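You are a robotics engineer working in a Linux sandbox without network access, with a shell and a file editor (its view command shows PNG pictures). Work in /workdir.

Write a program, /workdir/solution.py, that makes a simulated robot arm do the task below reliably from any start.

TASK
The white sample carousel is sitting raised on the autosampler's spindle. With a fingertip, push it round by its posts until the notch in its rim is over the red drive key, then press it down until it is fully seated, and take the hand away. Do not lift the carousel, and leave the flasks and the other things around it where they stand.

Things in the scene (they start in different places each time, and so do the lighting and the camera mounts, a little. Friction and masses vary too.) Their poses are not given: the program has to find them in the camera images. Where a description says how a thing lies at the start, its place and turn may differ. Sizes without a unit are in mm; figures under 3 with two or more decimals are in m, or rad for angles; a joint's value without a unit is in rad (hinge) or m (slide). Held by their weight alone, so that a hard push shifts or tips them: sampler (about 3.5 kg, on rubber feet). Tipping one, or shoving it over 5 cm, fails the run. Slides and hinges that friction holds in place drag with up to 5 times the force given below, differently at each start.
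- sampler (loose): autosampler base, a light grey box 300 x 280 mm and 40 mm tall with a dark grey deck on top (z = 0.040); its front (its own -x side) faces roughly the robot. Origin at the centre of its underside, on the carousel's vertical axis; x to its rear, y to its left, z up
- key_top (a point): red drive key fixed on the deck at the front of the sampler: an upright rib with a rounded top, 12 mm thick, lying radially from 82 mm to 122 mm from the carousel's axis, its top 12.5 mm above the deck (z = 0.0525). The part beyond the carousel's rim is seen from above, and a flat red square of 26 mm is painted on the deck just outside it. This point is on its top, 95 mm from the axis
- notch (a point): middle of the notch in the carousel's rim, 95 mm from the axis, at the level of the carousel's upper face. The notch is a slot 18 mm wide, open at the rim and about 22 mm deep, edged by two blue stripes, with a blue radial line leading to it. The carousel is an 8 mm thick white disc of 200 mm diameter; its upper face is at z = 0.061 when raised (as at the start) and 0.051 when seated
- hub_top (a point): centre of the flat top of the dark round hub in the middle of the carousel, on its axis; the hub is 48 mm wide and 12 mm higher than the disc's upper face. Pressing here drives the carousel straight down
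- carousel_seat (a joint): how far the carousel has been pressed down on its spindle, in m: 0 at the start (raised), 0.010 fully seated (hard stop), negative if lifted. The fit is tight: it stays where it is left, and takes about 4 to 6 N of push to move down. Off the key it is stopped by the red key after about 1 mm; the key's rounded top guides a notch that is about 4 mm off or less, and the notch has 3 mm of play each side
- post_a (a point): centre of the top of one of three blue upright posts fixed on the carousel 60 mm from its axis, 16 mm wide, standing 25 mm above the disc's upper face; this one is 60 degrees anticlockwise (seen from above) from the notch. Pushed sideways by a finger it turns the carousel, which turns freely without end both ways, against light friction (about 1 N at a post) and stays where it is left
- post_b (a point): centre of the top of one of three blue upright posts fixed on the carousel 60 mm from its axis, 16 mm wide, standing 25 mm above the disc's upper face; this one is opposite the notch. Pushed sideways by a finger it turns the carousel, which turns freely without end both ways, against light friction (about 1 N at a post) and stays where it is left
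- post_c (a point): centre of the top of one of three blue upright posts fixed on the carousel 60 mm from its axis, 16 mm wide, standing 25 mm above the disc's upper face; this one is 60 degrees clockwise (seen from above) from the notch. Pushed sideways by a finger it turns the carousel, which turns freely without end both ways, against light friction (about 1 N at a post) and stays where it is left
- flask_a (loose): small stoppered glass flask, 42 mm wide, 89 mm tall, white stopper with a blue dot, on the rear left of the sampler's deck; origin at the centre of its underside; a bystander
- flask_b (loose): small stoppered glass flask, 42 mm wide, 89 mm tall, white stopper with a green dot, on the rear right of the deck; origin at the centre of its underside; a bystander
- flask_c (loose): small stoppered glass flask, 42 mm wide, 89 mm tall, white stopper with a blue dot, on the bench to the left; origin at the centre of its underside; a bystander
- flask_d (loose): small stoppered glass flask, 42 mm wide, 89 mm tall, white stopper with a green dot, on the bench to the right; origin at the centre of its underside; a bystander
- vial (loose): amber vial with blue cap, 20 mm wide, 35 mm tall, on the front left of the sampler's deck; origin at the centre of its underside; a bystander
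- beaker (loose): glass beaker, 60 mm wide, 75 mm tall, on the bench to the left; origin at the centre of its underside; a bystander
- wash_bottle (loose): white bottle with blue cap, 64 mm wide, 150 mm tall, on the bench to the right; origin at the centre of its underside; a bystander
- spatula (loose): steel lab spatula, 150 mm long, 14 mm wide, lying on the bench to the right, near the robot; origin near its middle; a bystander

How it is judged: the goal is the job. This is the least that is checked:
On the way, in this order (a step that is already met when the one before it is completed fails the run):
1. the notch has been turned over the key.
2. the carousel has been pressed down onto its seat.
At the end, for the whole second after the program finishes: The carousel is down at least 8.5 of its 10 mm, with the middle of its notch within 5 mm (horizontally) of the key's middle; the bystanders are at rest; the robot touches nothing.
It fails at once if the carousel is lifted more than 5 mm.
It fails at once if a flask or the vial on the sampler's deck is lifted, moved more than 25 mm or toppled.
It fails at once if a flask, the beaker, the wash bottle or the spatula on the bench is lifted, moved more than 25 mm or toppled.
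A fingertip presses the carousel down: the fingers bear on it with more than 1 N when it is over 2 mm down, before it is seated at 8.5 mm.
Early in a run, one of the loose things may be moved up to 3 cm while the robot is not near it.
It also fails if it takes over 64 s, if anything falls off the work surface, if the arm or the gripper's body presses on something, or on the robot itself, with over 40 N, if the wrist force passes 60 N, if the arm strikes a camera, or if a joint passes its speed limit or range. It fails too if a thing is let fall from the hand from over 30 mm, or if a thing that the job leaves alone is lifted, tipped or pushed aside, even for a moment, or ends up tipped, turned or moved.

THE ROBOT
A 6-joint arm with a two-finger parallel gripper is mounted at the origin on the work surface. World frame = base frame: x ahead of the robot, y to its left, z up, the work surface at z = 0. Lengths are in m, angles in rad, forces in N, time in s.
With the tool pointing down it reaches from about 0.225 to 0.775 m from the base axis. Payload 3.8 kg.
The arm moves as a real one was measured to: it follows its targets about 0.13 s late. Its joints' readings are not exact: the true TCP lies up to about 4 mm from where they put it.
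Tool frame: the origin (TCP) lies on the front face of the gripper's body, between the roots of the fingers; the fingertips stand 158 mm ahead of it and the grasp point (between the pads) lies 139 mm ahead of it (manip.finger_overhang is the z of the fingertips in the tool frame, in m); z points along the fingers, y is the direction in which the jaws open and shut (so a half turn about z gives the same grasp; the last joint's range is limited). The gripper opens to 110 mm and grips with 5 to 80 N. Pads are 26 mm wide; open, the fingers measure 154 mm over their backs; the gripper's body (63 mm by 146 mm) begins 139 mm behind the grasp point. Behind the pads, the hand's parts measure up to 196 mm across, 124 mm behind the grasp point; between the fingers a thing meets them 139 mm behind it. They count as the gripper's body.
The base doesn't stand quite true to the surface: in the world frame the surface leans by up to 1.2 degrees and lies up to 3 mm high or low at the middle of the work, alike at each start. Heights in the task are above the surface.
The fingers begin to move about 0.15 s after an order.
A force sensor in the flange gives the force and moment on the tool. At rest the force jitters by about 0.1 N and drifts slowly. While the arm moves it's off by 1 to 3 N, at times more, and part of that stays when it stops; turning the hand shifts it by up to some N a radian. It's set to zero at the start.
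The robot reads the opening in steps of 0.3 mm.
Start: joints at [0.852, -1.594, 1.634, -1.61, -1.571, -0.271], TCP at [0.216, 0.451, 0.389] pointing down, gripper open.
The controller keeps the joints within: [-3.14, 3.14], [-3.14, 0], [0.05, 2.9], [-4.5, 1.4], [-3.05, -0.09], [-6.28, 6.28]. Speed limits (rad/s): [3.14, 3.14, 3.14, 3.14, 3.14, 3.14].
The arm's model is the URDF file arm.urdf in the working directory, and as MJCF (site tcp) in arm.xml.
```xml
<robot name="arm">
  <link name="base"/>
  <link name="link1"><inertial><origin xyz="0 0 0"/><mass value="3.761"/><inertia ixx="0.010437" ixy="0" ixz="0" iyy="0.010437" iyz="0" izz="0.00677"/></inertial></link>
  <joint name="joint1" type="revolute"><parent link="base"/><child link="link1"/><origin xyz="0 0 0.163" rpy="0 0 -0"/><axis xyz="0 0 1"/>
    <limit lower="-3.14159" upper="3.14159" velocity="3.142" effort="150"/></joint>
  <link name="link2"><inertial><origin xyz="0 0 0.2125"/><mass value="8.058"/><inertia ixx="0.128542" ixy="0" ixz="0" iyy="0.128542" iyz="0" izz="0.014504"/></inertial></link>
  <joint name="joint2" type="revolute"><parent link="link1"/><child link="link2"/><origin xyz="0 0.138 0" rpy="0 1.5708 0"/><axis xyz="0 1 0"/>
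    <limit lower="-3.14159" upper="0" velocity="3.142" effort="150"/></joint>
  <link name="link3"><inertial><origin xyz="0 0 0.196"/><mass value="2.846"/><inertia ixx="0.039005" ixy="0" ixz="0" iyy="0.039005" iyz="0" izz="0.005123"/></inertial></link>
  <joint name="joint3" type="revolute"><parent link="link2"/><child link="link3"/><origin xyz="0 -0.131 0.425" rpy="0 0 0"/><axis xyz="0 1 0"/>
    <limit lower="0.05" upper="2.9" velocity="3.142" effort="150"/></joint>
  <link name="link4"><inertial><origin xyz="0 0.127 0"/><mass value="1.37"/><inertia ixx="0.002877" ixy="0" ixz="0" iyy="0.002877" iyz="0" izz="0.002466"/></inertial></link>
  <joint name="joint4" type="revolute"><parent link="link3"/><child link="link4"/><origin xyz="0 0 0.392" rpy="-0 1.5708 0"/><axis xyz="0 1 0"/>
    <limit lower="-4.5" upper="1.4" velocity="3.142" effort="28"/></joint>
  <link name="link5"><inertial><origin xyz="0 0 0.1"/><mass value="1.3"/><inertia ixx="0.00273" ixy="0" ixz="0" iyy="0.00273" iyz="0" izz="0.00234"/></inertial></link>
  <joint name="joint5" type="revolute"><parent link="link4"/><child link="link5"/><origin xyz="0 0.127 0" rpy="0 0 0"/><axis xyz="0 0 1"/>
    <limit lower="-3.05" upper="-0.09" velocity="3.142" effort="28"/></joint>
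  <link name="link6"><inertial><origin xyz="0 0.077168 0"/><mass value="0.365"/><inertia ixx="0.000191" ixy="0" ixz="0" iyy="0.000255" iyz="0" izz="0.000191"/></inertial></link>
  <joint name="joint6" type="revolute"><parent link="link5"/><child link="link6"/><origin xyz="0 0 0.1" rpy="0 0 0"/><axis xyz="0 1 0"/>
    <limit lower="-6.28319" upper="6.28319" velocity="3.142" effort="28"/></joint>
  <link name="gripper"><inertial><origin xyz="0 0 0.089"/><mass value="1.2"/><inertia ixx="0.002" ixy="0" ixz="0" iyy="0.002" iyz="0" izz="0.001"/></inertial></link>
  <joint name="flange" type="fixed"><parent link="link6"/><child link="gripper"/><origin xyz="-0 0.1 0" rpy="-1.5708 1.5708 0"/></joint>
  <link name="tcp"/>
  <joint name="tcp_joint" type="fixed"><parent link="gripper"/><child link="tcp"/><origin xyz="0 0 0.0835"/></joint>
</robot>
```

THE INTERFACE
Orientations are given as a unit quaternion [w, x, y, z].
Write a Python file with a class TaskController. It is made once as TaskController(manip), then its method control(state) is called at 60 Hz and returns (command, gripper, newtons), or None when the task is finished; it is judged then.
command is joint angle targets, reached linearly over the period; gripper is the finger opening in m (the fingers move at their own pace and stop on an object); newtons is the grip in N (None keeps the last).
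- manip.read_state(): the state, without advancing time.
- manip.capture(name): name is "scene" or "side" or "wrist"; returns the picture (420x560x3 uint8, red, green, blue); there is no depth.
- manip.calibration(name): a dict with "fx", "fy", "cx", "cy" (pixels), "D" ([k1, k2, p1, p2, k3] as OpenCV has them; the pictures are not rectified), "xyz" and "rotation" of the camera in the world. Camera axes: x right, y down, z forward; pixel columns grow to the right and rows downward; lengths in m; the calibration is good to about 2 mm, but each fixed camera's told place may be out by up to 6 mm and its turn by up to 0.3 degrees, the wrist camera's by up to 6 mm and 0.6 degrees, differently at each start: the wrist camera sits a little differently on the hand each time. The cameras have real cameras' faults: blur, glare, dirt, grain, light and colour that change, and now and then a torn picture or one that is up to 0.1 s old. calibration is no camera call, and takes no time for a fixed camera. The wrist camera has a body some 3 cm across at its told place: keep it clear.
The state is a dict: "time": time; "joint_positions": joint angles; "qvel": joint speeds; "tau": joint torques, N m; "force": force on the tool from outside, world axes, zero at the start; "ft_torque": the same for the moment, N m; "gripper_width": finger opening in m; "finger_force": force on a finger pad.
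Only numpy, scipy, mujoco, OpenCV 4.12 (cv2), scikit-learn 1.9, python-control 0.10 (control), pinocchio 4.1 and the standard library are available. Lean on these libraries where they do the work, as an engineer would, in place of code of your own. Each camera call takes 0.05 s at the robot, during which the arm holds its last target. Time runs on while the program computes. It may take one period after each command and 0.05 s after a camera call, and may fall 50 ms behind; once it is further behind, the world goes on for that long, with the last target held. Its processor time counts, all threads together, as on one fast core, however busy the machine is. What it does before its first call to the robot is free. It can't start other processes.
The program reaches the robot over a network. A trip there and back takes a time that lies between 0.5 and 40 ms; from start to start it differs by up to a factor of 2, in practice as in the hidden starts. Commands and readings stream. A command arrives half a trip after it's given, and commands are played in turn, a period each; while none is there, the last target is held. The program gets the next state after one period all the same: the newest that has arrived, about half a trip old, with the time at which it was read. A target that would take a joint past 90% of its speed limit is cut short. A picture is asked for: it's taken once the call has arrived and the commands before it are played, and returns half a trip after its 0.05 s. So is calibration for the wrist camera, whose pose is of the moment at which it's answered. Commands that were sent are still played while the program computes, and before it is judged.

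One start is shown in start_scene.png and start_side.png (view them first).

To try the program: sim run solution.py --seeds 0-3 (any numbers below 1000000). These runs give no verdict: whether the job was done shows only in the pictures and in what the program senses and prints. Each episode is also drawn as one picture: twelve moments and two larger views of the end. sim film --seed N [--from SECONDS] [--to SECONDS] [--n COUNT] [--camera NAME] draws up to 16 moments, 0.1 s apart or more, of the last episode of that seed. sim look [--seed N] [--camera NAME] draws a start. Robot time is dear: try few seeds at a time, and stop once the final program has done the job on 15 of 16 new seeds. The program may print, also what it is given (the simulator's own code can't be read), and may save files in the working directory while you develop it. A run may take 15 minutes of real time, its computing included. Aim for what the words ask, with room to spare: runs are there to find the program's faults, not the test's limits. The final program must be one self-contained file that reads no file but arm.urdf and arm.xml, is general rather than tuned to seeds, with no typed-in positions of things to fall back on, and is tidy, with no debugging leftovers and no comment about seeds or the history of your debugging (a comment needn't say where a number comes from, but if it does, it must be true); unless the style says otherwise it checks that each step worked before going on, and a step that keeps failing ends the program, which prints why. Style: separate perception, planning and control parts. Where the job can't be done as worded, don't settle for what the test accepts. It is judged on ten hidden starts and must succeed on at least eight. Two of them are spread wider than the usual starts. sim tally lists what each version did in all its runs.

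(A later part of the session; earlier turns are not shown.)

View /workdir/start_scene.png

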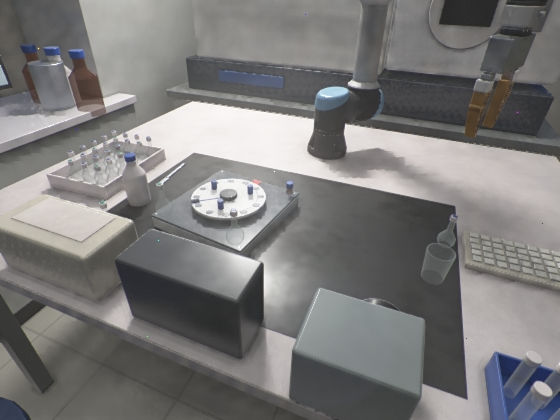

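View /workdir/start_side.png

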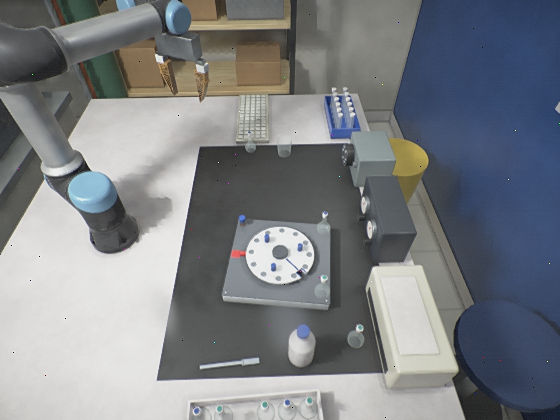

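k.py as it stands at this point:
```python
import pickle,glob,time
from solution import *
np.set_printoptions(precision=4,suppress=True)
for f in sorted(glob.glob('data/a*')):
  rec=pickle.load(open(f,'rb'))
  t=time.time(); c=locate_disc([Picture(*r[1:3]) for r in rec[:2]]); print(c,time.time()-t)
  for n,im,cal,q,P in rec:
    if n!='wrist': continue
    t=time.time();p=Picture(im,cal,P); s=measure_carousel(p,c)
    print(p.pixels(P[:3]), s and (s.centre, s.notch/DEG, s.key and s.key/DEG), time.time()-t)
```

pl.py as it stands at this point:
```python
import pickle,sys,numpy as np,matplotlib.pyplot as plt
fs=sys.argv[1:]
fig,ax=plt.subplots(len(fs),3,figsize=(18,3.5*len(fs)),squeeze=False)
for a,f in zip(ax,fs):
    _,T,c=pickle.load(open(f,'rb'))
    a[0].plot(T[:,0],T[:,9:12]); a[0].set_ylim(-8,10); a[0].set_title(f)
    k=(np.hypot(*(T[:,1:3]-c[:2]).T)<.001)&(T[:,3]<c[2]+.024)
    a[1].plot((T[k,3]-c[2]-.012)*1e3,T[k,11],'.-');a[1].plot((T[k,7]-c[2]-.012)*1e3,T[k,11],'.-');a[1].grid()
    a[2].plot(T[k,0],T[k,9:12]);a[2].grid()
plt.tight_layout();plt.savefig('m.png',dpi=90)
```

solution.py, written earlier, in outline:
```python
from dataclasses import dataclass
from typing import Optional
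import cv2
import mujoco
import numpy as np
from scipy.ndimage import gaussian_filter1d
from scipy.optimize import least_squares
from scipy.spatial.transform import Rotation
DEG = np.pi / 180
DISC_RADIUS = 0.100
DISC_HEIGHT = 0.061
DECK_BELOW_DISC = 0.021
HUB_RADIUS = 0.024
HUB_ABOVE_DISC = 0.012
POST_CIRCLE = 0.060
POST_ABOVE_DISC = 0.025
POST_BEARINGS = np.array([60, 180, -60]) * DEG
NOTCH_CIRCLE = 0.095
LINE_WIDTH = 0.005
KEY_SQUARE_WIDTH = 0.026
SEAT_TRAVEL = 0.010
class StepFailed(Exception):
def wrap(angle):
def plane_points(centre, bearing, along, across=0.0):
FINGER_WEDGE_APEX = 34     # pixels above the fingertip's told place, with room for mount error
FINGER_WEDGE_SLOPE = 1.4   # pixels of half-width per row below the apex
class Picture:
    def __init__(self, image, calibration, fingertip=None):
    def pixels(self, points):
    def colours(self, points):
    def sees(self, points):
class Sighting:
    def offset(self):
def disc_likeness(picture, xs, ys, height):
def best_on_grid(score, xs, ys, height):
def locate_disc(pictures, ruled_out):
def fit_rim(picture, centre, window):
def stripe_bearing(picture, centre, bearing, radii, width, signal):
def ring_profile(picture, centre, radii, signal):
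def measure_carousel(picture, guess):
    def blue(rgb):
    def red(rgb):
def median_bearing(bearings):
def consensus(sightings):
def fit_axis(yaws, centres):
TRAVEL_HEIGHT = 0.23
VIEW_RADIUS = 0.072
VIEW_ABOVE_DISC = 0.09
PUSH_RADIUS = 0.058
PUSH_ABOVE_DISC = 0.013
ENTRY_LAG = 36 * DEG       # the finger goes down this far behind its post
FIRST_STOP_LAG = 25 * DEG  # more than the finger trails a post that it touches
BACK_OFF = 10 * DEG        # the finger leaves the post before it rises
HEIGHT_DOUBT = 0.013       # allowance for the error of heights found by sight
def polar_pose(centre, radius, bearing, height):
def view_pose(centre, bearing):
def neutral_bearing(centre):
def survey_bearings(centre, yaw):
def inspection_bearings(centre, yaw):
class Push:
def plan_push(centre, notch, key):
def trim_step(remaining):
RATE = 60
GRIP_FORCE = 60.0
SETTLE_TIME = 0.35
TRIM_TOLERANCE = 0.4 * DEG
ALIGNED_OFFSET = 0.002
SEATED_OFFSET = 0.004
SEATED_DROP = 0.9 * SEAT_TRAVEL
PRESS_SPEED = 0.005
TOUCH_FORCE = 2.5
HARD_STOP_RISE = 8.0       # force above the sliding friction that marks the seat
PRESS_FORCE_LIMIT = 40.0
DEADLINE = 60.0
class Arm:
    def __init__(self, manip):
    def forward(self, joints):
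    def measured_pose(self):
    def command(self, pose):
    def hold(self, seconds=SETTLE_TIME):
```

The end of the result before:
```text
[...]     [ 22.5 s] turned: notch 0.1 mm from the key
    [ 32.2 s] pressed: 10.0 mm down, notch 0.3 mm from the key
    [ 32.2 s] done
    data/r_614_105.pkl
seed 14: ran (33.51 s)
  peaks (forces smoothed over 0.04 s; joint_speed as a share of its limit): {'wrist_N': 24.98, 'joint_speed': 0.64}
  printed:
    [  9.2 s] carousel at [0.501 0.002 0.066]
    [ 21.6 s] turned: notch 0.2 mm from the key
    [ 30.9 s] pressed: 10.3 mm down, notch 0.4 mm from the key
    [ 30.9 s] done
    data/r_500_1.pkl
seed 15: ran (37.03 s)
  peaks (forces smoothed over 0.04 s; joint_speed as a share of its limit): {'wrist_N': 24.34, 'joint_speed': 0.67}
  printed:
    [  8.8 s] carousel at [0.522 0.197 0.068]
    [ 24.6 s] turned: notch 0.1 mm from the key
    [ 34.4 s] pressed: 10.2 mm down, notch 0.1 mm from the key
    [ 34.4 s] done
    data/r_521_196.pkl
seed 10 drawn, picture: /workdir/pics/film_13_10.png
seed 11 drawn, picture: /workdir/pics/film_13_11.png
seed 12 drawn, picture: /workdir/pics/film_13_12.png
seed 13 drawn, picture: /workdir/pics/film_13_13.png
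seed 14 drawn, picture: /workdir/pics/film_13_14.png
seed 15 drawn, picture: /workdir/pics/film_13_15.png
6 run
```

```bash
cd /workdir; cat > k.py <<'E'
import pickle,glob,time
from solution import *
np.set_printoptions(precision=3,suppress=True)
rng=np.random.default_rng(0)
for f in sorted(glob.glob('data/r_*')):
  pics,T,c=pickle.load(open(f,'rb'))
  xs, ys = np.arange(0.1, 0.8, 0.005), np.arange(-0.7, 0.7, 0.005); X,Y=np.meshgrid(xs,ys)
  S=[disc_likeness(Picture(*p),xs,ys,.061) for p in pics[:2]]; S.append(np.mean(S,0)); near=np.hypot(X-c[0],Y-c[1])<.05; ok=(np.hypot(X,Y)>.25)&(np.hypot(X,Y)<.78)
  r=[measure_carousel(Picture(*p),c) for p in pics[2:]]
  def deg(im,k):
    im=im.astype(float)
    if k==0: im=im*.35+rng.normal(0,5,im.shape)
    if k==1: im=im*1.5
    if k==2: im=cv2.GaussianBlur(im,(0,0),2)*.6+80
    return im.clip(0,255)
  out=[]
  for k in range(3):
    d=[(a,measure_carousel(Picture(deg(p[0],k),*p[1:]),c)) for a,p in zip(r[::3],pics[2::3]) if a]
    out.append((sum(b is None for a,b in d), sum(b is not None and a.key is not None and b.key is None for a,b in d), round(float(max([abs(wrap(a.notch-b.notch))/DEG for a,b in d if b]+[0])),2)))
  k=(np.hypot(*(T[:,1:3]-c[:2]).T)<.001)&(T[:,3]<c[2]+.024)&(T[:,11]>4)
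  print(f,[(round(float(s[near].max()),2),round(float(s[~near&ok].max()),2)) for s in S],'none',sum(a is None for a in r),len(r),out,'touch mm',round((T[k,7][0]-c[2]-.012)*1e3,1),'slide N',np.median(T[k,11]).round(1))
im=[cv2.imread(f'pics/film_13_{s}.png')[675:,:] for s in range(10,16)]
cv2.imwrite('m2.png',cv2.resize(np.vstack([np.hstack(im[i:i+2]) for i in (0,2,4)]),None,fx=.75,fy=.75,interpolation=cv2.INTER_AREA))
E
python3 k.py; python3 pl.py data/r_526* data/r_511* data/r_614* data/r_521*
```

View /workdir/m2.png

View /workdir/m.png

```text
data/r_500_1.pkl [(0.79, 0.43), (0.76, 0.49), (0.77, 0.35)] none 0 30 [(0, 0, 0.12), (0, 0, 0.21), (0, 0, 0.05)] touch mm -2.0 slide N 9.8
data/r_511_-45.pkl [(0.76, 0.55), (0.7, 0.52), (0.68, 0.39)] none 0 30 [(0, 0, 0.11), (0, 0, 0.11), (0, 0, 0.05)] touch mm 1.5 slide N 10.1
data/r_521_196.pkl [(0.82, 0.43), (0.77, 0.48), (0.79, 0.34)] none 0 30 [(0, 0, 0.21), (0, 0, 0.32), (0, 0, 0.11)] touch mm -3.9 slide N 10.4
data/r_526_-158.pkl [(0.78, 0.52), (0.76, 0.46), (0.75, 0.38)] none 0 30 [(0, 0, 0.11), (0, 0, 0.11), (0, 0, 0.11)] touch mm 2.3 slide N 9.7
data/r_552_82.pkl [(0.59, 0.47), (0.76, 0.63), (0.65, 0.53)] none 0 30 [(0, 0, 0.11), (0, 0, 0.16), (0, 0, 0.11)] touch mm 1.9 slide N 9.7
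data/r_553_-29.pkl [(0.82, 0.52), (0.69, 0.51), (0.72, 0.4)] none 0 30 [(0, 0, 0.11), (0, 0, 0.32), (0, 0, 0.05)] touch mm 4.0 slide N 9.2
data/r_555_140.pkl [(0.8, 0.67), (0.81, 0.51), (0.75, 0.39)] none 0 30 [(0, 0, 0.16), (0, 0, 0.21), (0, 0, 0.11)] touch mm -4.4 slide N 9.3
data/r_614_105.pkl [(0.75, 0.48), (0.78, 0.44), (0.75, 0.34)] none 0 30 [(0, 0, 0.11), (0, 0, 0.37), (0, 0, 0.05)] touch mm -3.7 slide N 9.7
```

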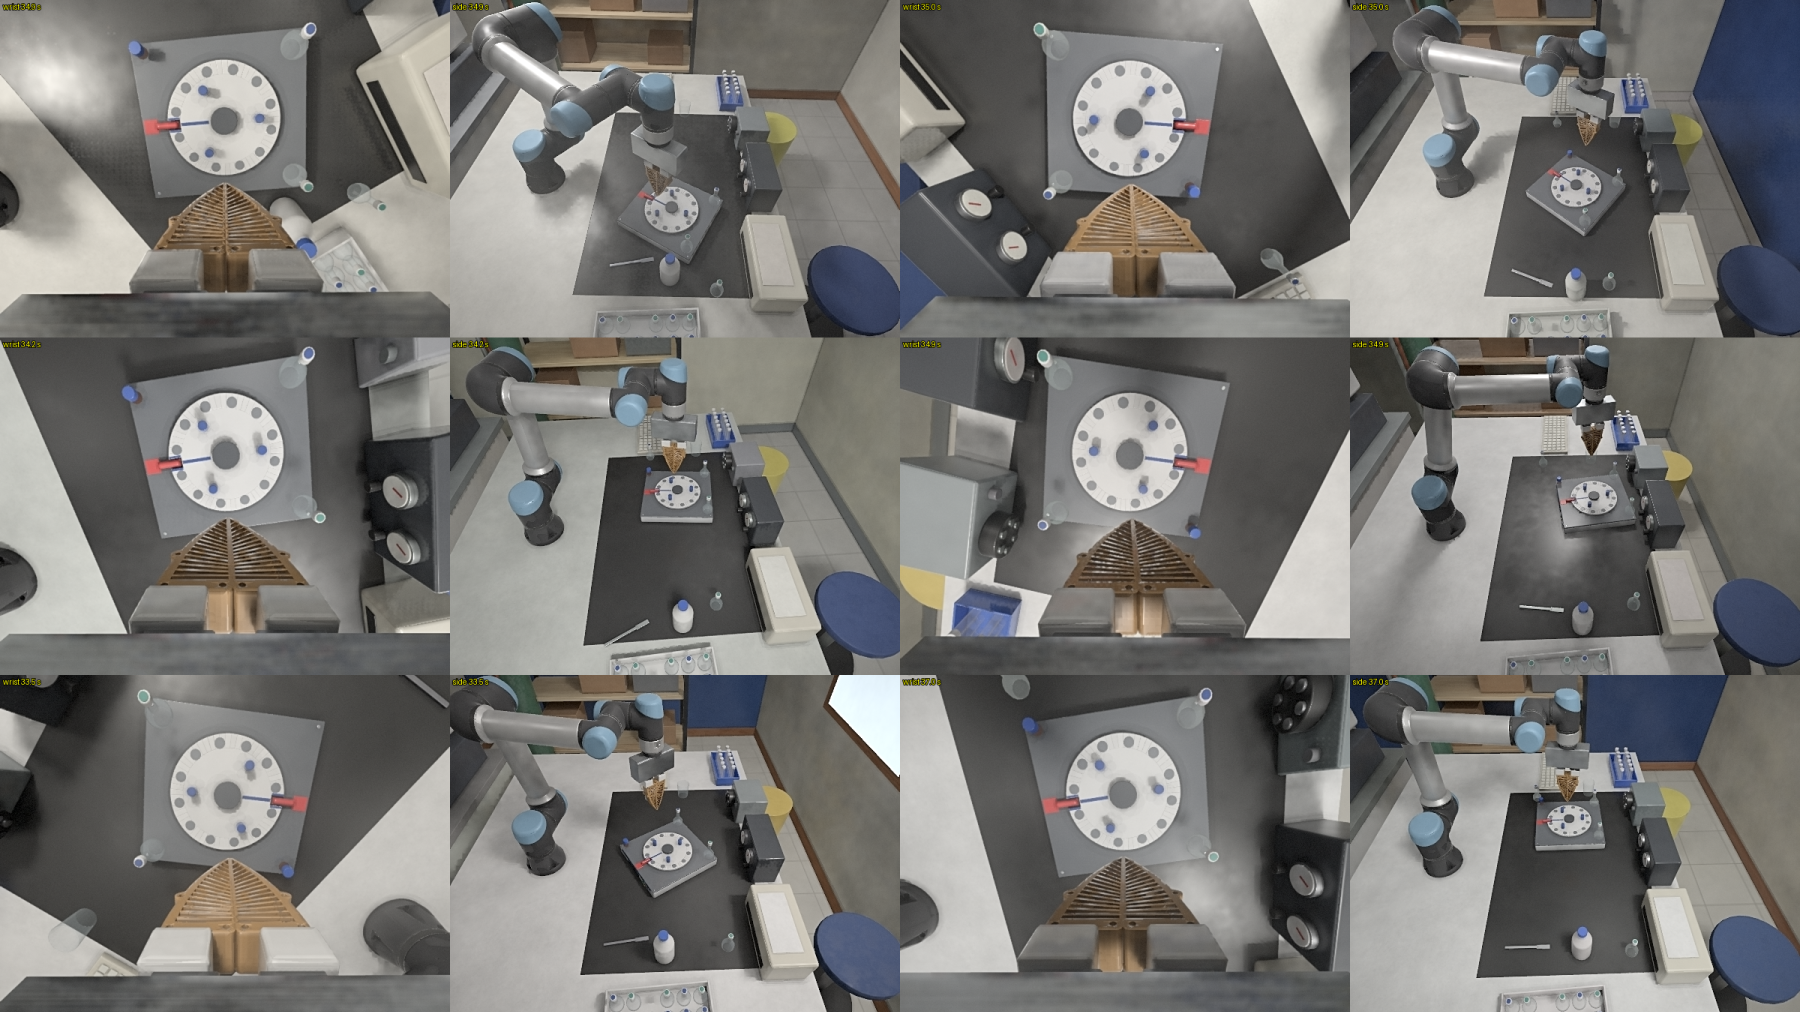

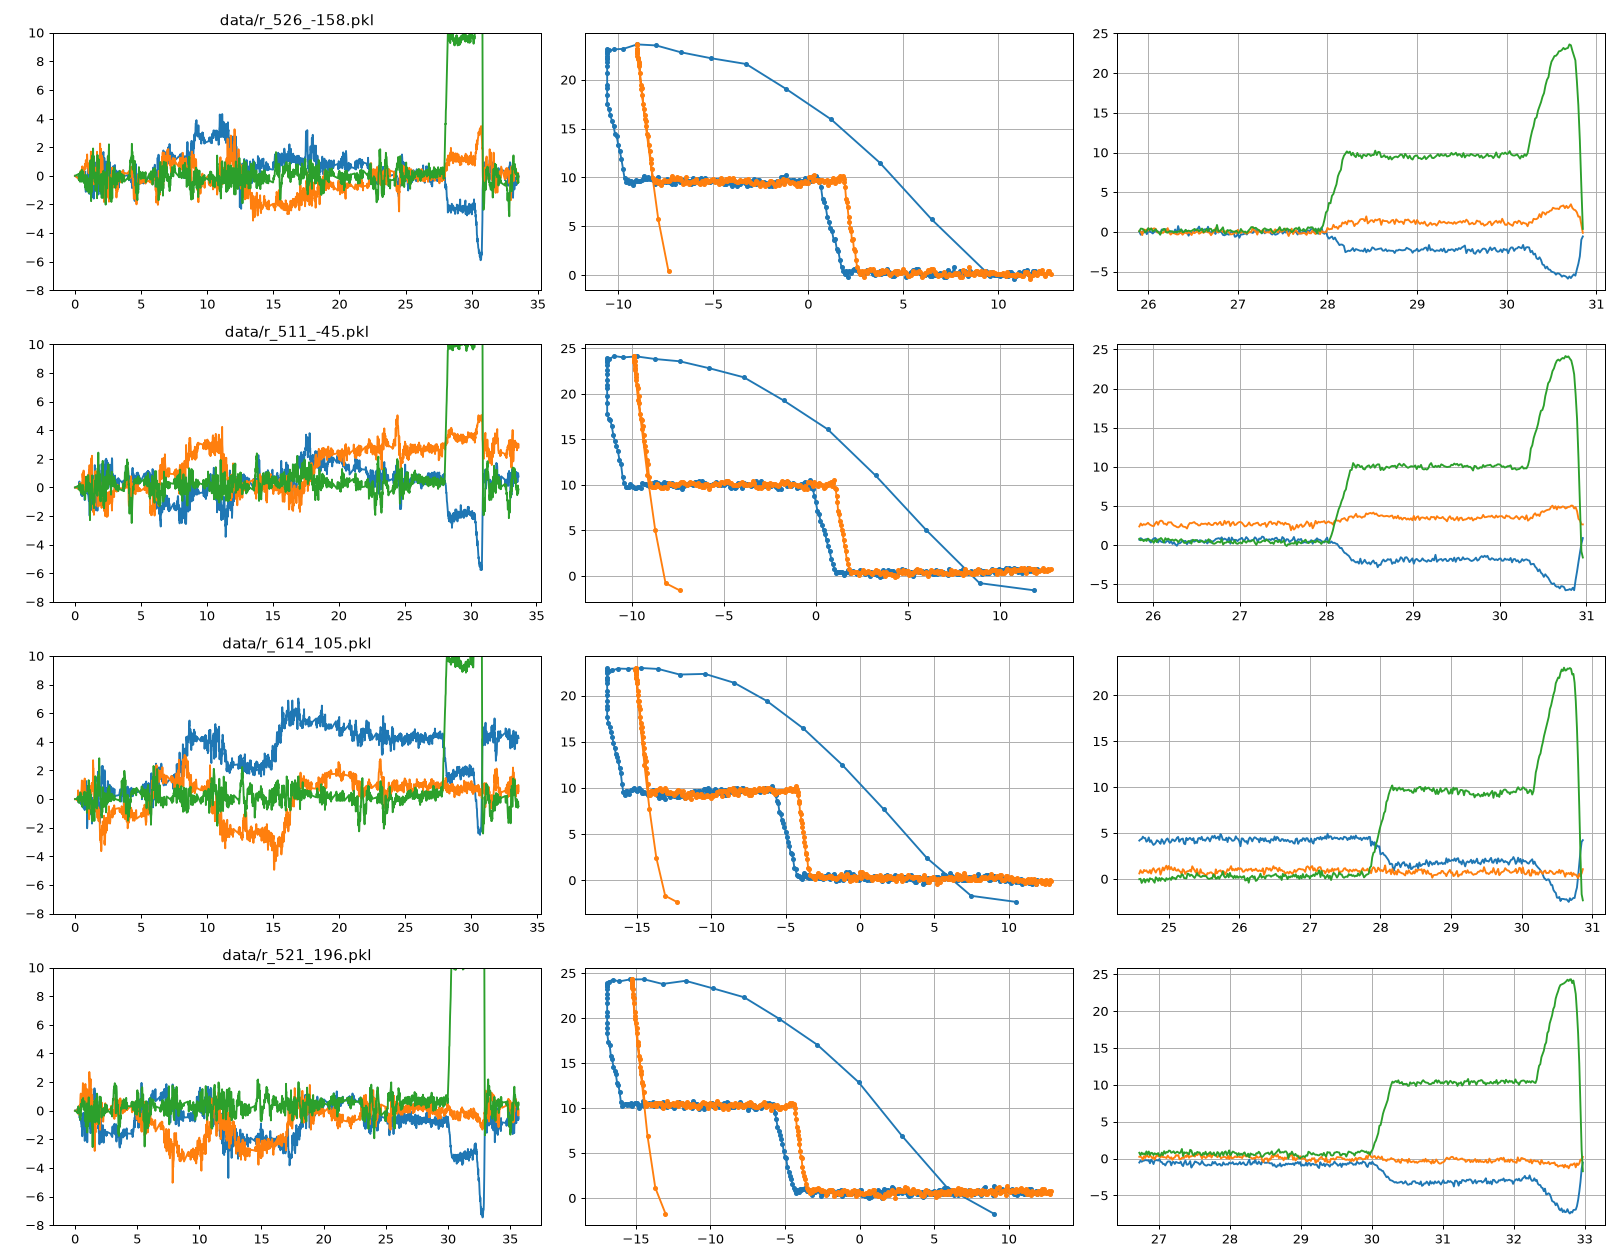

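```bash
cd /workdir; sed -n 205,400p solution.py; python3 -m pyflakes solution.py; awk 'length>100' solution.py; sim run solution.py --seeds 1000-1007
```

```text
    notch = stripe_bearing(picture, centre, best * DEG, np.arange(0.036, 0.074, 0.001),
                           LINE_WIDTH, lambda rgb: -rgb[..., :2].sum(-1))
    if notch is None:
        return None

    deck = centre - [0, 0, DECK_BELOW_DISC]
    square = np.arange(0.127, 0.144, 0.001)
    redness = gaussian_filter1d(ring_profile(picture, deck, square[::3], red), 3, mode="wrap")
    key = None
    if redness.max() - np.median(redness) > 0.1:
        key = stripe_bearing(picture, deck, np.argmax(redness) * DEG, square,
                             KEY_SQUARE_WIDTH, red)
    return Sighting(centre, notch, key)


def median_bearing(bearings):
    return bearings[0] + np.median(wrap(np.array(bearings) - bearings[0]))


def consensus(sightings):
    """Merge the sightings once three of them agree; torn or stale pictures drop out."""
    for one in sightings:
        group = [s for s in sightings if np.linalg.norm(s.centre - one.centre) < 0.0015
                 and abs(wrap(s.notch - one.notch)) < 0.5 * DEG]
        if len(group) >= 3:
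            keys = [s.key for s in group if s.key is not None]
            return Sighting(np.median([s.centre for s in group], axis=0),
                            median_bearing([s.notch for s in group]),
                            median_bearing(keys) if len(keys) >= 2 else None)
    return None


def fit_axis(yaws, centres):
    """Split centres seen at several hand yaws into the true one and the camera mount's error.

    The mount's error turns with the hand. Returns the centre, that error (as x + iy in the
    hand's frame) and the worst residual.
    """
    centres = np.array(centres)
    seen = centres[:, 0] + 1j * centres[:, 1]
    model = np.stack([np.ones(len(yaws)), np.exp(1j * np.array(yaws))], 1)
    axis, mount = np.linalg.lstsq(model, seen, rcond=None)[0]
    residual = np.abs(model @ [axis, mount] - seen).max()
    return np.array([axis.real, axis.imag, centres[:, 2].mean()]), mount, residual


# -------------------------------------------------------------------------------- planning
# A fingertip pose is (x, y, z, yaw) with the hand pointing down. Round the carousel the hand's
# x axis points away from the axis: the back of a finger faces the posts, and the camera,
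# which sits on the hand's -x side, stays about over the hub.

TRAVEL_HEIGHT = 0.23
VIEW_RADIUS = 0.072
VIEW_ABOVE_DISC = 0.09
PUSH_RADIUS = 0.058
PUSH_ABOVE_DISC = 0.013
ENTRY_LAG = 36 * DEG       # the finger goes down this far behind its post
FIRST_STOP_LAG = 25 * DEG  # more than the finger trails a post that it touches
BACK_OFF = 10 * DEG        # the finger leaves the post before it rises
HEIGHT_DOUBT = 0.013       # allowance for the error of heights found by sight


def polar_pose(centre, radius, bearing, height):
    return np.append(plane_points(centre, bearing, radius) + [0, 0, height], bearing)


def view_pose(centre, bearing):
    return polar_pose(centre, VIEW_RADIUS, bearing, VIEW_ABOVE_DISC)


def neutral_bearing(centre):
    """The bearing of the robot's base: with this yaw the last joint is near mid-range."""
    return np.arctan2(centre[1], centre[0]) - np.pi


def survey_bearings(centre, yaw):
    """Three bearings over the half circle that faces the robot, starting nearest `yaw`."""
    neutral = neutral_bearing(centre)
    return neutral + np.copysign(90 * DEG, yaw - neutral) * np.array([1, 0, -1])


def inspection_bearings(centre, yaw):
    """The present bearing, then others that take the last joint away from its limits."""
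    return yaw + np.copysign(45 * DEG, neutral_bearing(centre) - yaw) * np.arange(4)


@dataclass
class Push:
    """An arc of the fingertip: its sense (+1 anticlockwise), its ends and the notch's goal."""
    sense: float
    entry: float
    first_stop: float
    key: float


def plan_push(centre, notch, key):
    """Push the short way round on the post behind the notch, so the notch stays in view."""
    turn = wrap(key - notch)
    sense = 1.0 if turn >= 0 else -1.0
    post = notch - sense * POST_BEARINGS[0]
    entry, first_stop = post - sense * ENTRY_LAG, post + turn - sense * FIRST_STOP_LAG
    neutral = neutral_bearing(centre)
    middle = (entry + first_stop) / 2
    whole_turns = neutral + wrap(middle - neutral) - middle
    return Push(sense, entry + whole_turns, first_stop + whole_turns, key)


def trim_step(remaining):
    """Advance of the finger for a remaining turn; long ones stop a little short."""
    return remaining - 1.5 * DEG if remaining > 4 * DEG else remaining


# --------------------------------------------------------------------------------- control

RATE = 60
GRIP_FORCE = 60.0
SETTLE_TIME = 0.35
TRIM_TOLERANCE = 0.4 * DEG
ALIGNED_OFFSET = 0.002
SEATED_OFFSET = 0.004
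SEATED_DROP = 0.9 * SEAT_TRAVEL
PRESS_SPEED = 0.005
TOUCH_FORCE = 2.5
HARD_STOP_RISE = 8.0       # force above the sliding friction that marks the seat
PRESS_FORCE_LIMIT = 40.0
DEADLINE = 60.0


class Arm:
    """Fingertip motions. Each is a generator of joint targets, one per control period."""

    def __init__(self, manip):
        self.model = mujoco.MjModel.from_xml_path("arm.xml")
        self.data = mujoco.MjData(self.model)
        self.site = self.model.site("tcp").id
        self.overhang = manip.finger_overhang
        self.state = manip.read_state()
        self.target = np.array(self.state["joint_positions"], float)
        self.pose = self.measured_pose()

    def forward(self, joints):
        self.data.qpos[:] = joints
        mujoco.mj_kinematics(self.model, self.data)
        mujoco.mj_comPos(self.model, self.data)
        axes = self.data.site_xmat[self.site].reshape(3, 3).copy()
        return self.data.site_xpos[self.site] + self.overhang * axes[:, 2], axes

    def measured_pose(self):
        tip, axes = self.forward(self.state["joint_positions"])
        return np.append(tip, np.arctan2(axes[1, 0], axes[0, 0]))

    def command(self, pose):
        """Joint targets for a fingertip pose close to the last one."""
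        wanted = Rotation.from_euler("xz", [np.pi, pose[3]]).as_matrix()
        jacobian = np.zeros((6, 6))
        joints = self.target.copy()
        for _ in range(2):
            tip, axes = self.forward(joints)
            mujoco.mj_jac(self.model, self.data, jacobian[:3], jacobian[3:], tip,
                          self.model.site_bodyid[self.site])
            twist = Rotation.from_matrix(wanted @ axes.T).as_rotvec()
            joints += np.linalg.solve(jacobian, np.concatenate([pose[:3] - tip, twist]))
        low, high = self.model.jnt_range.T
        if np.any((joints < low) | (joints > high)) or np.abs(joints - self.target).max() > 0.1:
            raise StepFailed("the carousel is out of the arm's reach")
        self.target, self.pose = joints, np.array(pose)
        return joints

    def hold(self, seconds=SETTLE_TIME):
        for _ in range(round(seconds * RATE)):
            yield self.target

    def follow(self, path, seconds, force_limit):
        """Follow path(0..1) with minimum jerk. Returns False if the force stopped it."""
        start_force = np.array(self.state["force"])
        for t in np.linspace(0, 1, int(max(seconds, 0.3) * RATE) + 1)[1:]:
            if np.linalg.norm(self.state["force"] - start_force) > force_limit:
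                return False
            yield self.command(path(t ** 3 * (10 - 15 * t + 6 * t * t)))
        return True

    def line(self, goal, speed=0.15, force_limit=np.inf):
        start, change = self.pose, goal - self.pose
        seconds = max(np.linalg.norm(change[:3]) / speed, abs(change[3]) / 1.1)
        return (yield from self.follow(lambda s: start + s * change, seconds + 0.2, force_limit))

    def rise_to(self, height):
        yield from self.line(np.array([*self.pose[:2], max(height, self.pose[2]), self.pose[3]]))

    def orbit(self, centre, bearing, speed=1.1, force_limit=np.inf):
        """Swing the hand about the vertical through `centre` until its yaw is `bearing`."""
        start, sweep = self.pose, bearing - self.pose[3]
        x, y, z = start[:3] - centre

        def path(s):
            return np.append(plane_points(centre, s * sweep, x, y) + [0, 0, z],
seed 1000: ran (39.41 s)
  peaks (forces smoothed over 0.04 s; joint_speed as a share of its limit): {'wrist_N': 24.42, 'joint_speed': 0.66}
  printed:
    [  9.4 s] carousel at [ 0.536 -0.001  0.068]
    [ 27.2 s] turned: notch 0.0 mm from the key
    [ 36.7 s] pressed: 10.2 mm down, notch 0.1 mm from the key
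    [ 36.7 s] done
seed 1001: ran (35.54 s, 0.08 s of it while the program computed)
  peaks (forces smoothed over 0.04 s; joint_speed as a share of its limit): {'wrist_N': 25.4, 'joint_speed': 0.68}
  printed:
    [  9.4 s] carousel at [ 0.51  -0.011  0.064]
    [ 24.0 s] turned: notch 0.3 mm from the key
    [ 32.8 s] pressed: 9.8 mm down, notch 0.1 mm from the key
    [ 32.8 s] done
seed 1002: ran (38.25 s)
  peaks (forces smoothed over 0.04 s; joint_speed as a share of its limit): {'wrist_N': 22.8, 'joint_speed': 0.67}
  printed:
    [  9.5 s] carousel at [ 0.563 -0.093  0.071]
    [ 25.6 s] turned: notch 0.0 mm from the key
    [ 35.7 s] pressed: 10.1 mm down, notch 0.1 mm from the key
    [ 35.7 s] done
seed 1003: ran (35.64 s)
  peaks (forces smoothed over 0.04 s; joint_speed as a share of its limit): {'wrist_N': 24.8, 'joint_speed': 0.64}
  printed:
    [  9.8 s] carousel at [ 0.518 -0.137  0.065]
    [ 24.0 s] turned: notch 0.1 mm from the key
    [ 33.0 s] pressed: 10.3 mm down, notch 0.4 mm from the key
    [ 33.0 s] done
seed 1004: ran (35.41 s)
  peaks (forces smoothed over 0.04 s; joint_speed as a share of its limit): {'wrist_N': 23.65, 'joint_speed': 0.7}
  printed:
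    [  9.3 s] carousel at [ 0.485 -0.071  0.071]
    [ 22.6 s] turned: notch 0.2 mm from the key
    [ 32.8 s] pressed: 10.0 mm down, notch 0.1 mm from the key
    [ 32.8 s] done
seed 1005: ran (35.27 s)
  peaks (forces smoothed over 0.04 s; joint_speed as a share of its limit): {'wrist_N': 24.1, 'joint_speed': 0.7}
  printed:
    [  9.0 s] carousel at [0.513 0.042 0.069]
    [ 22.9 s] turned: notch 0.0 mm from the key
    [ 32.7 s] pressed: 10.0 mm down, notch 0.1 mm from the key
    [ 32.7 s] done
seed 1006: ran (36.44 s)
  peaks (forces smoothed over 0.04 s; joint_speed as a share of its limit): {'wrist_N': 23.84, 'joint_speed': 0.67}
  printed:
    [  9.3 s] carousel at [0.572 0.037 0.062]
    [ 25.5 s] turned: notch 0.1 mm from the key
    [ 33.7 s] pressed: 10.2 mm down, notch 0.0 mm from the key
    [ 33.7 s] done
seed 1007: ran (35.13 s)
  peaks (forces smoothed over 0.04 s; joint_speed as a share of its limit): {'wrist_N': 23.56, 'joint_speed': 0.71}
  printed:
    [  9.0 s] carousel at [0.513 0.064 0.065]
    [ 23.6 s] turned: notch 0.1 mm from the key
    [ 32.5 s] pressed: 9.7 mm down, notch 0.0 mm from the key
    [ 32.5 s] done
seed 1000 drawn, picture: /workdir/pics/film_21_1000.png
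seed 1001 drawn, picture: /workdir/pics/film_21_1001.png
seed 1002 drawn, picture: /workdir/pics/film_21_1002.png
seed 1003 drawn, picture: /workdir/pics/film_21_1003.png
seed 1004 drawn, picture: /workdir/pics/film_21_1004.png
seed 1005 drawn, picture: /workdir/pics/film_21_1005.png
seed 1006 drawn, picture: /workdir/pics/film_21_1006.png
seed 1007 drawn, picture: /workdir/pics/film_21_1007.png
8 run
```

```bash
cd /workdir; sim run solution.py --seeds 2000-2007 | grep -v drawn; sim tally; python3 -c "
import cv2,numpy as np,glob
im=[]
for s in [*range(1000,1008),*range(2000,2008)]:
    im.append(cv2.resize(cv2.imread(glob.glob(f'pics/film_*_{s}.png')[0])[675:],None,fx=.55,fy=.55,interpolation=cv2.INTER_AREA))
im+= [im[0]*0]*2
cv2.imwrite('m2.png',np.vstack([np.hstack(im[i:i+3]) for i in range(0,18,3)]))"
```

View /workdir/m2.png

```text
seed 2000: ran (36.07 s, 0.05 s of it while the program computed)
  peaks (forces smoothed over 0.04 s; joint_speed as a share of its limit): {'wrist_N': 24.47, 'joint_speed': 0.68}
  printed:
    [  9.1 s] carousel at [0.534 0.103 0.067]
    [ 24.0 s] turned: notch 0.2 mm from the key
    [ 33.4 s] pressed: 9.9 mm down, notch 0.1 mm from the key
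    [ 33.4 s] done
seed 2001: ran (32.14 s)
  peaks (forces smoothed over 0.04 s; joint_speed as a share of its limit): {'wrist_N': 23.15, 'joint_speed': 0.64}
  printed:
    [  9.3 s] carousel at [ 0.547 -0.02   0.066]
    [ 20.4 s] turned: notch 0.0 mm from the key
    [ 29.5 s] pressed: 10.2 mm down, notch 0.4 mm from the key
    [ 29.5 s] done
seed 2002: ran (35.12 s)
  peaks (forces smoothed over 0.04 s; joint_speed as a share of its limit): {'wrist_N': 20.4, 'joint_speed': 0.68}
  printed:
    [  8.9 s] carousel at [0.574 0.164 0.066]
    [ 23.5 s] turned: notch 0.0 mm from the key
    [ 32.4 s] pressed: 10.1 mm down, notch 0.1 mm from the key
    [ 32.4 s] done
seed 2003: ran (35.31 s)
  peaks (forces smoothed over 0.04 s; joint_speed as a share of its limit): {'wrist_N': 23.93, 'joint_speed': 0.65}
  printed:
    [  8.8 s] carousel at [0.534 0.151 0.061]
    [ 24.6 s] turned: notch 0.1 mm from the key
    [ 32.6 s] pressed: 9.8 mm down, notch 0.3 mm from the key
    [ 32.6 s] done
seed 2004: ran (34.44 s)
  peaks (forces smoothed over 0.04 s; joint_speed as a share of its limit): {'wrist_N': 20.8, 'joint_speed': 0.69}
  printed:
    [  9.3 s] carousel at [0.531 0.03  0.061]
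    [ 23.6 s] turned: notch 0.1 mm from the key
    [ 31.7 s] pressed: 10.0 mm down, notch 0.1 mm from the key
    [ 31.7 s] done
seed 2005: ran (32.22 s)
  peaks (forces smoothed over 0.04 s; joint_speed as a share of its limit): {'wrist_N': 24.24, 'joint_speed': 0.64}
  printed:
    [  9.1 s] carousel at [0.518 0.069 0.065]
    [ 20.5 s] turned: notch 0.1 mm from the key
    [ 29.5 s] pressed: 10.2 mm down, notch 0.3 mm from the key
    [ 29.5 s] done
seed 2006: ran (33.39 s)
  peaks (forces smoothed over 0.04 s; joint_speed as a share of its limit): {'wrist_N': 24.29, 'joint_speed': 0.63}
  printed:
    [  9.1 s] carousel at [0.572 0.08  0.067]
    [ 21.4 s] turned: notch 0.1 mm from the key
    [ 30.7 s] pressed: 9.8 mm down, notch 0.2 mm from the key
    [ 30.7 s] done
seed 2007: ran (31.92 s)
  peaks (forces smoothed over 0.04 s; joint_speed as a share of its limit): {'wrist_N': 24.11, 'joint_speed': 0.64}
  printed:
    [  9.4 s] carousel at [ 0.514 -0.063  0.065]
    [ 20.4 s] turned: notch 0.2 mm from the key
    [ 29.3 s] pressed: 9.8 mm down, notch 0.4 mm from the key
    [ 29.3 s] done
8 run
version 1, probe.py: 1 runs, on seeds 0; peak wrist force 0 N, highest fall 0 mm, largest shift of a thing to be left alone 0 mm
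version 2, probe.py: 4 runs, on seeds 4-7; peak wrist force 2 N, highest fall 0 mm, largest shift of a thing to be left alone 0 mm
version 3, dev.py: 2 runs, on seeds 4-5; peak wrist force 36 N, highest fall 0 mm, largest shift of a thing to be left alone 0 mm
version 4, dev.py: 6 runs, on seeds 10-15; peak wrist force 25 N, highest fall 0 mm, largest shift of a thing to be left alone 0 mm
version 5, solution.py as it stands: 16 runs, on seeds 1000-1007,2000-2007; peak wrist force 25 N, highest fall 0 mm, largest shift of a thing to be left alone 0 mm
```

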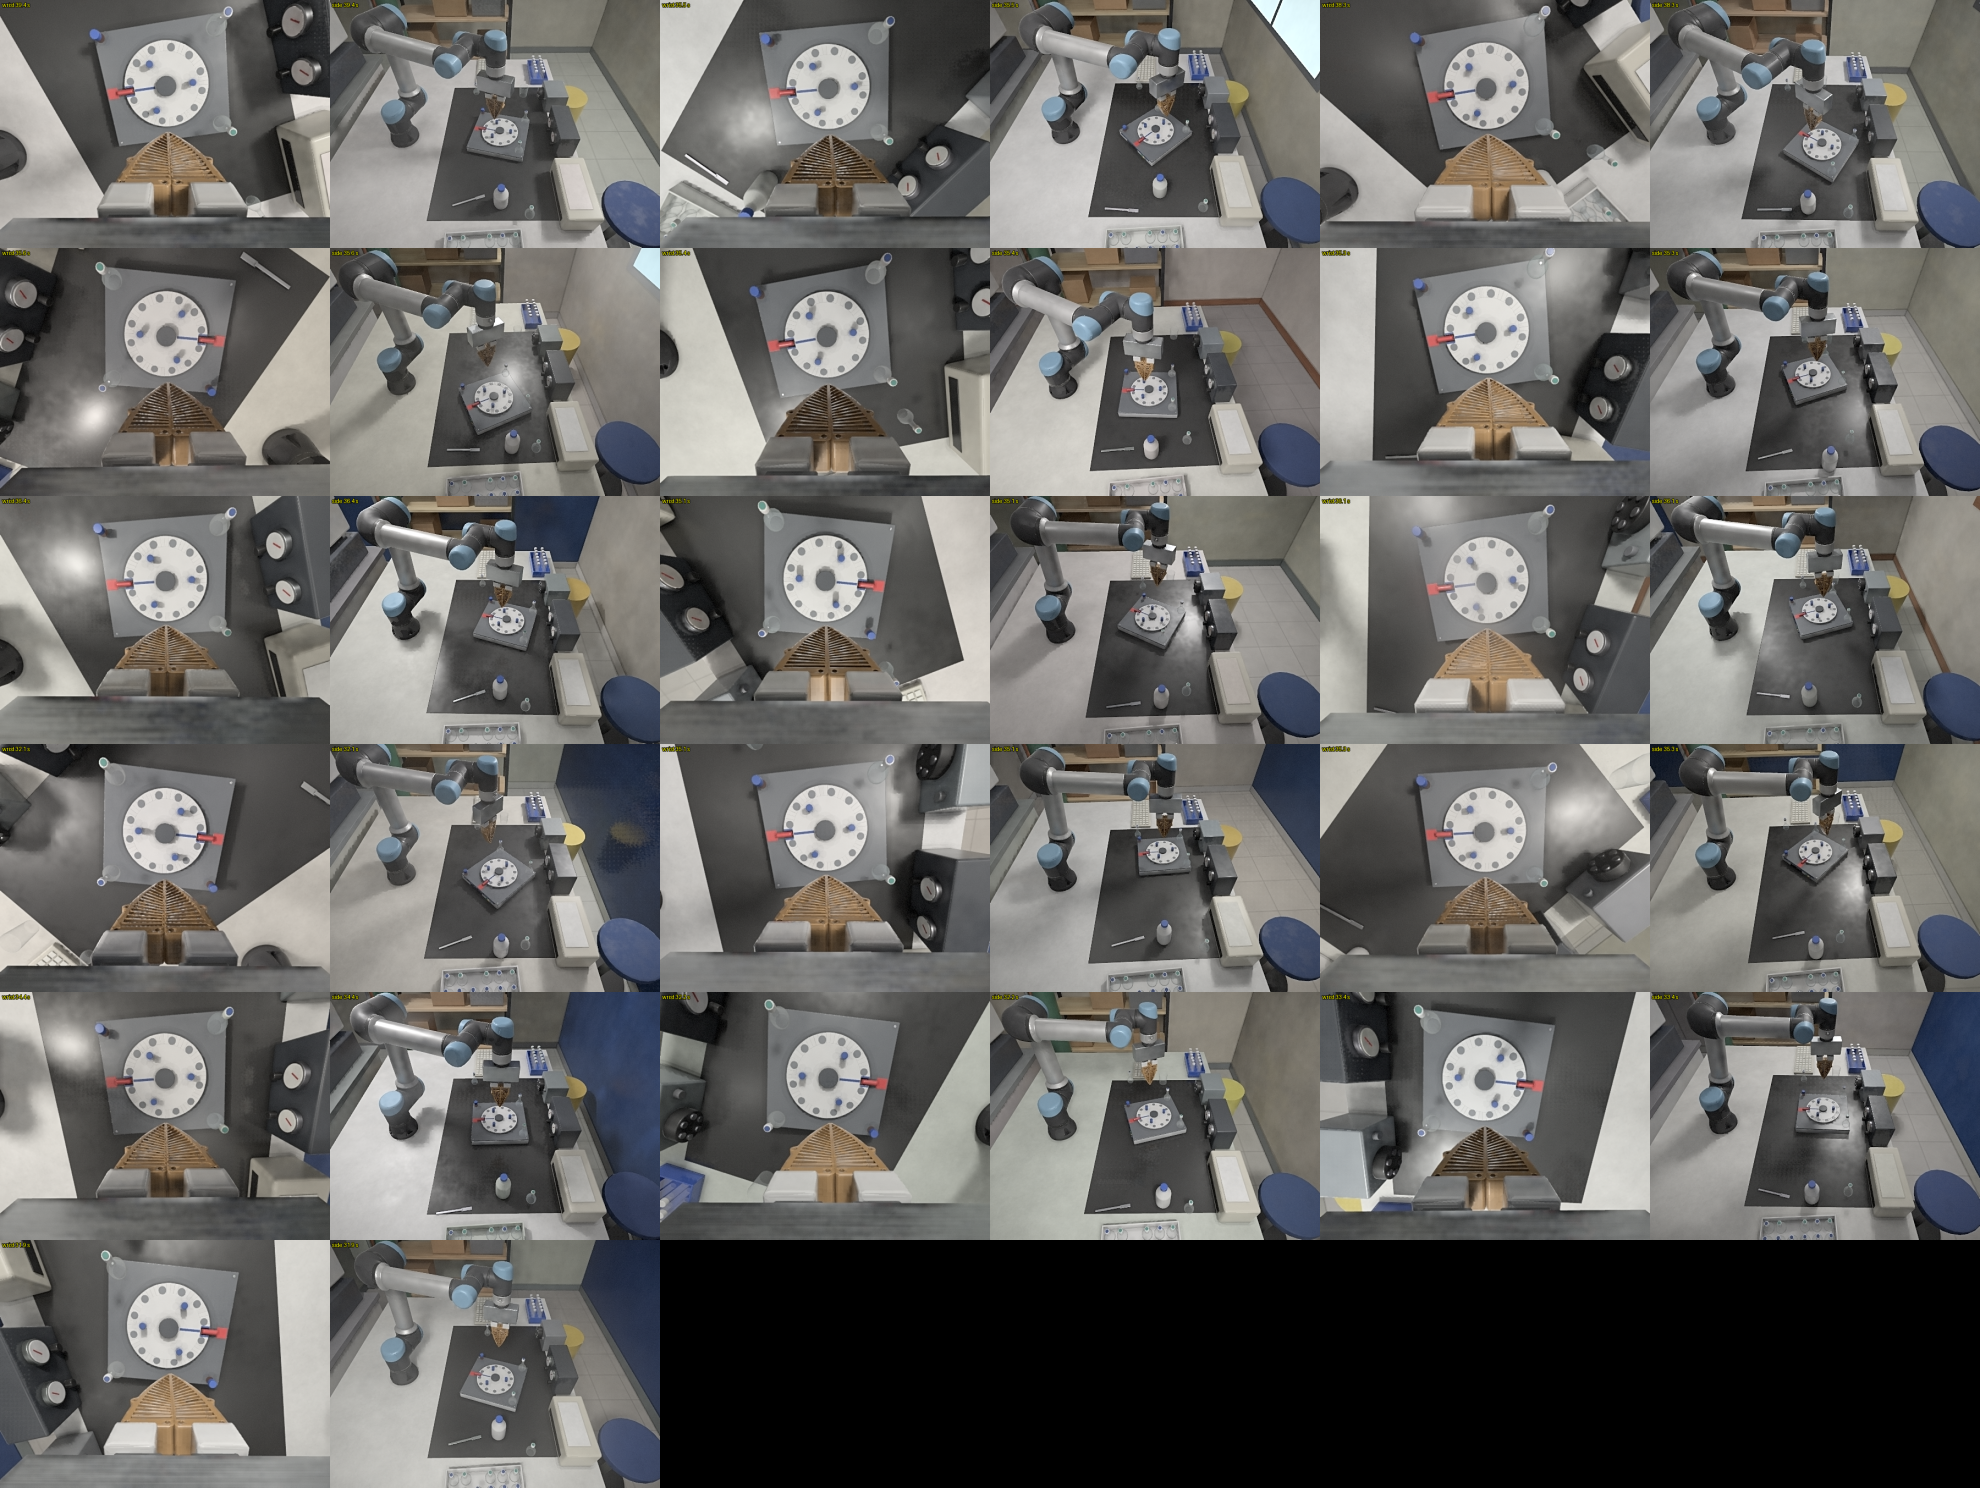

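```bash
cd /workdir; rm -rf data dev.py dev_tail.py ed.py k.py pl.py probe.py p_*.png m.png m2.png __pycache__; ls
```

```text
arm.urdf
arm.xml
pics
solution.py
start_scene.png
start_side.png
```

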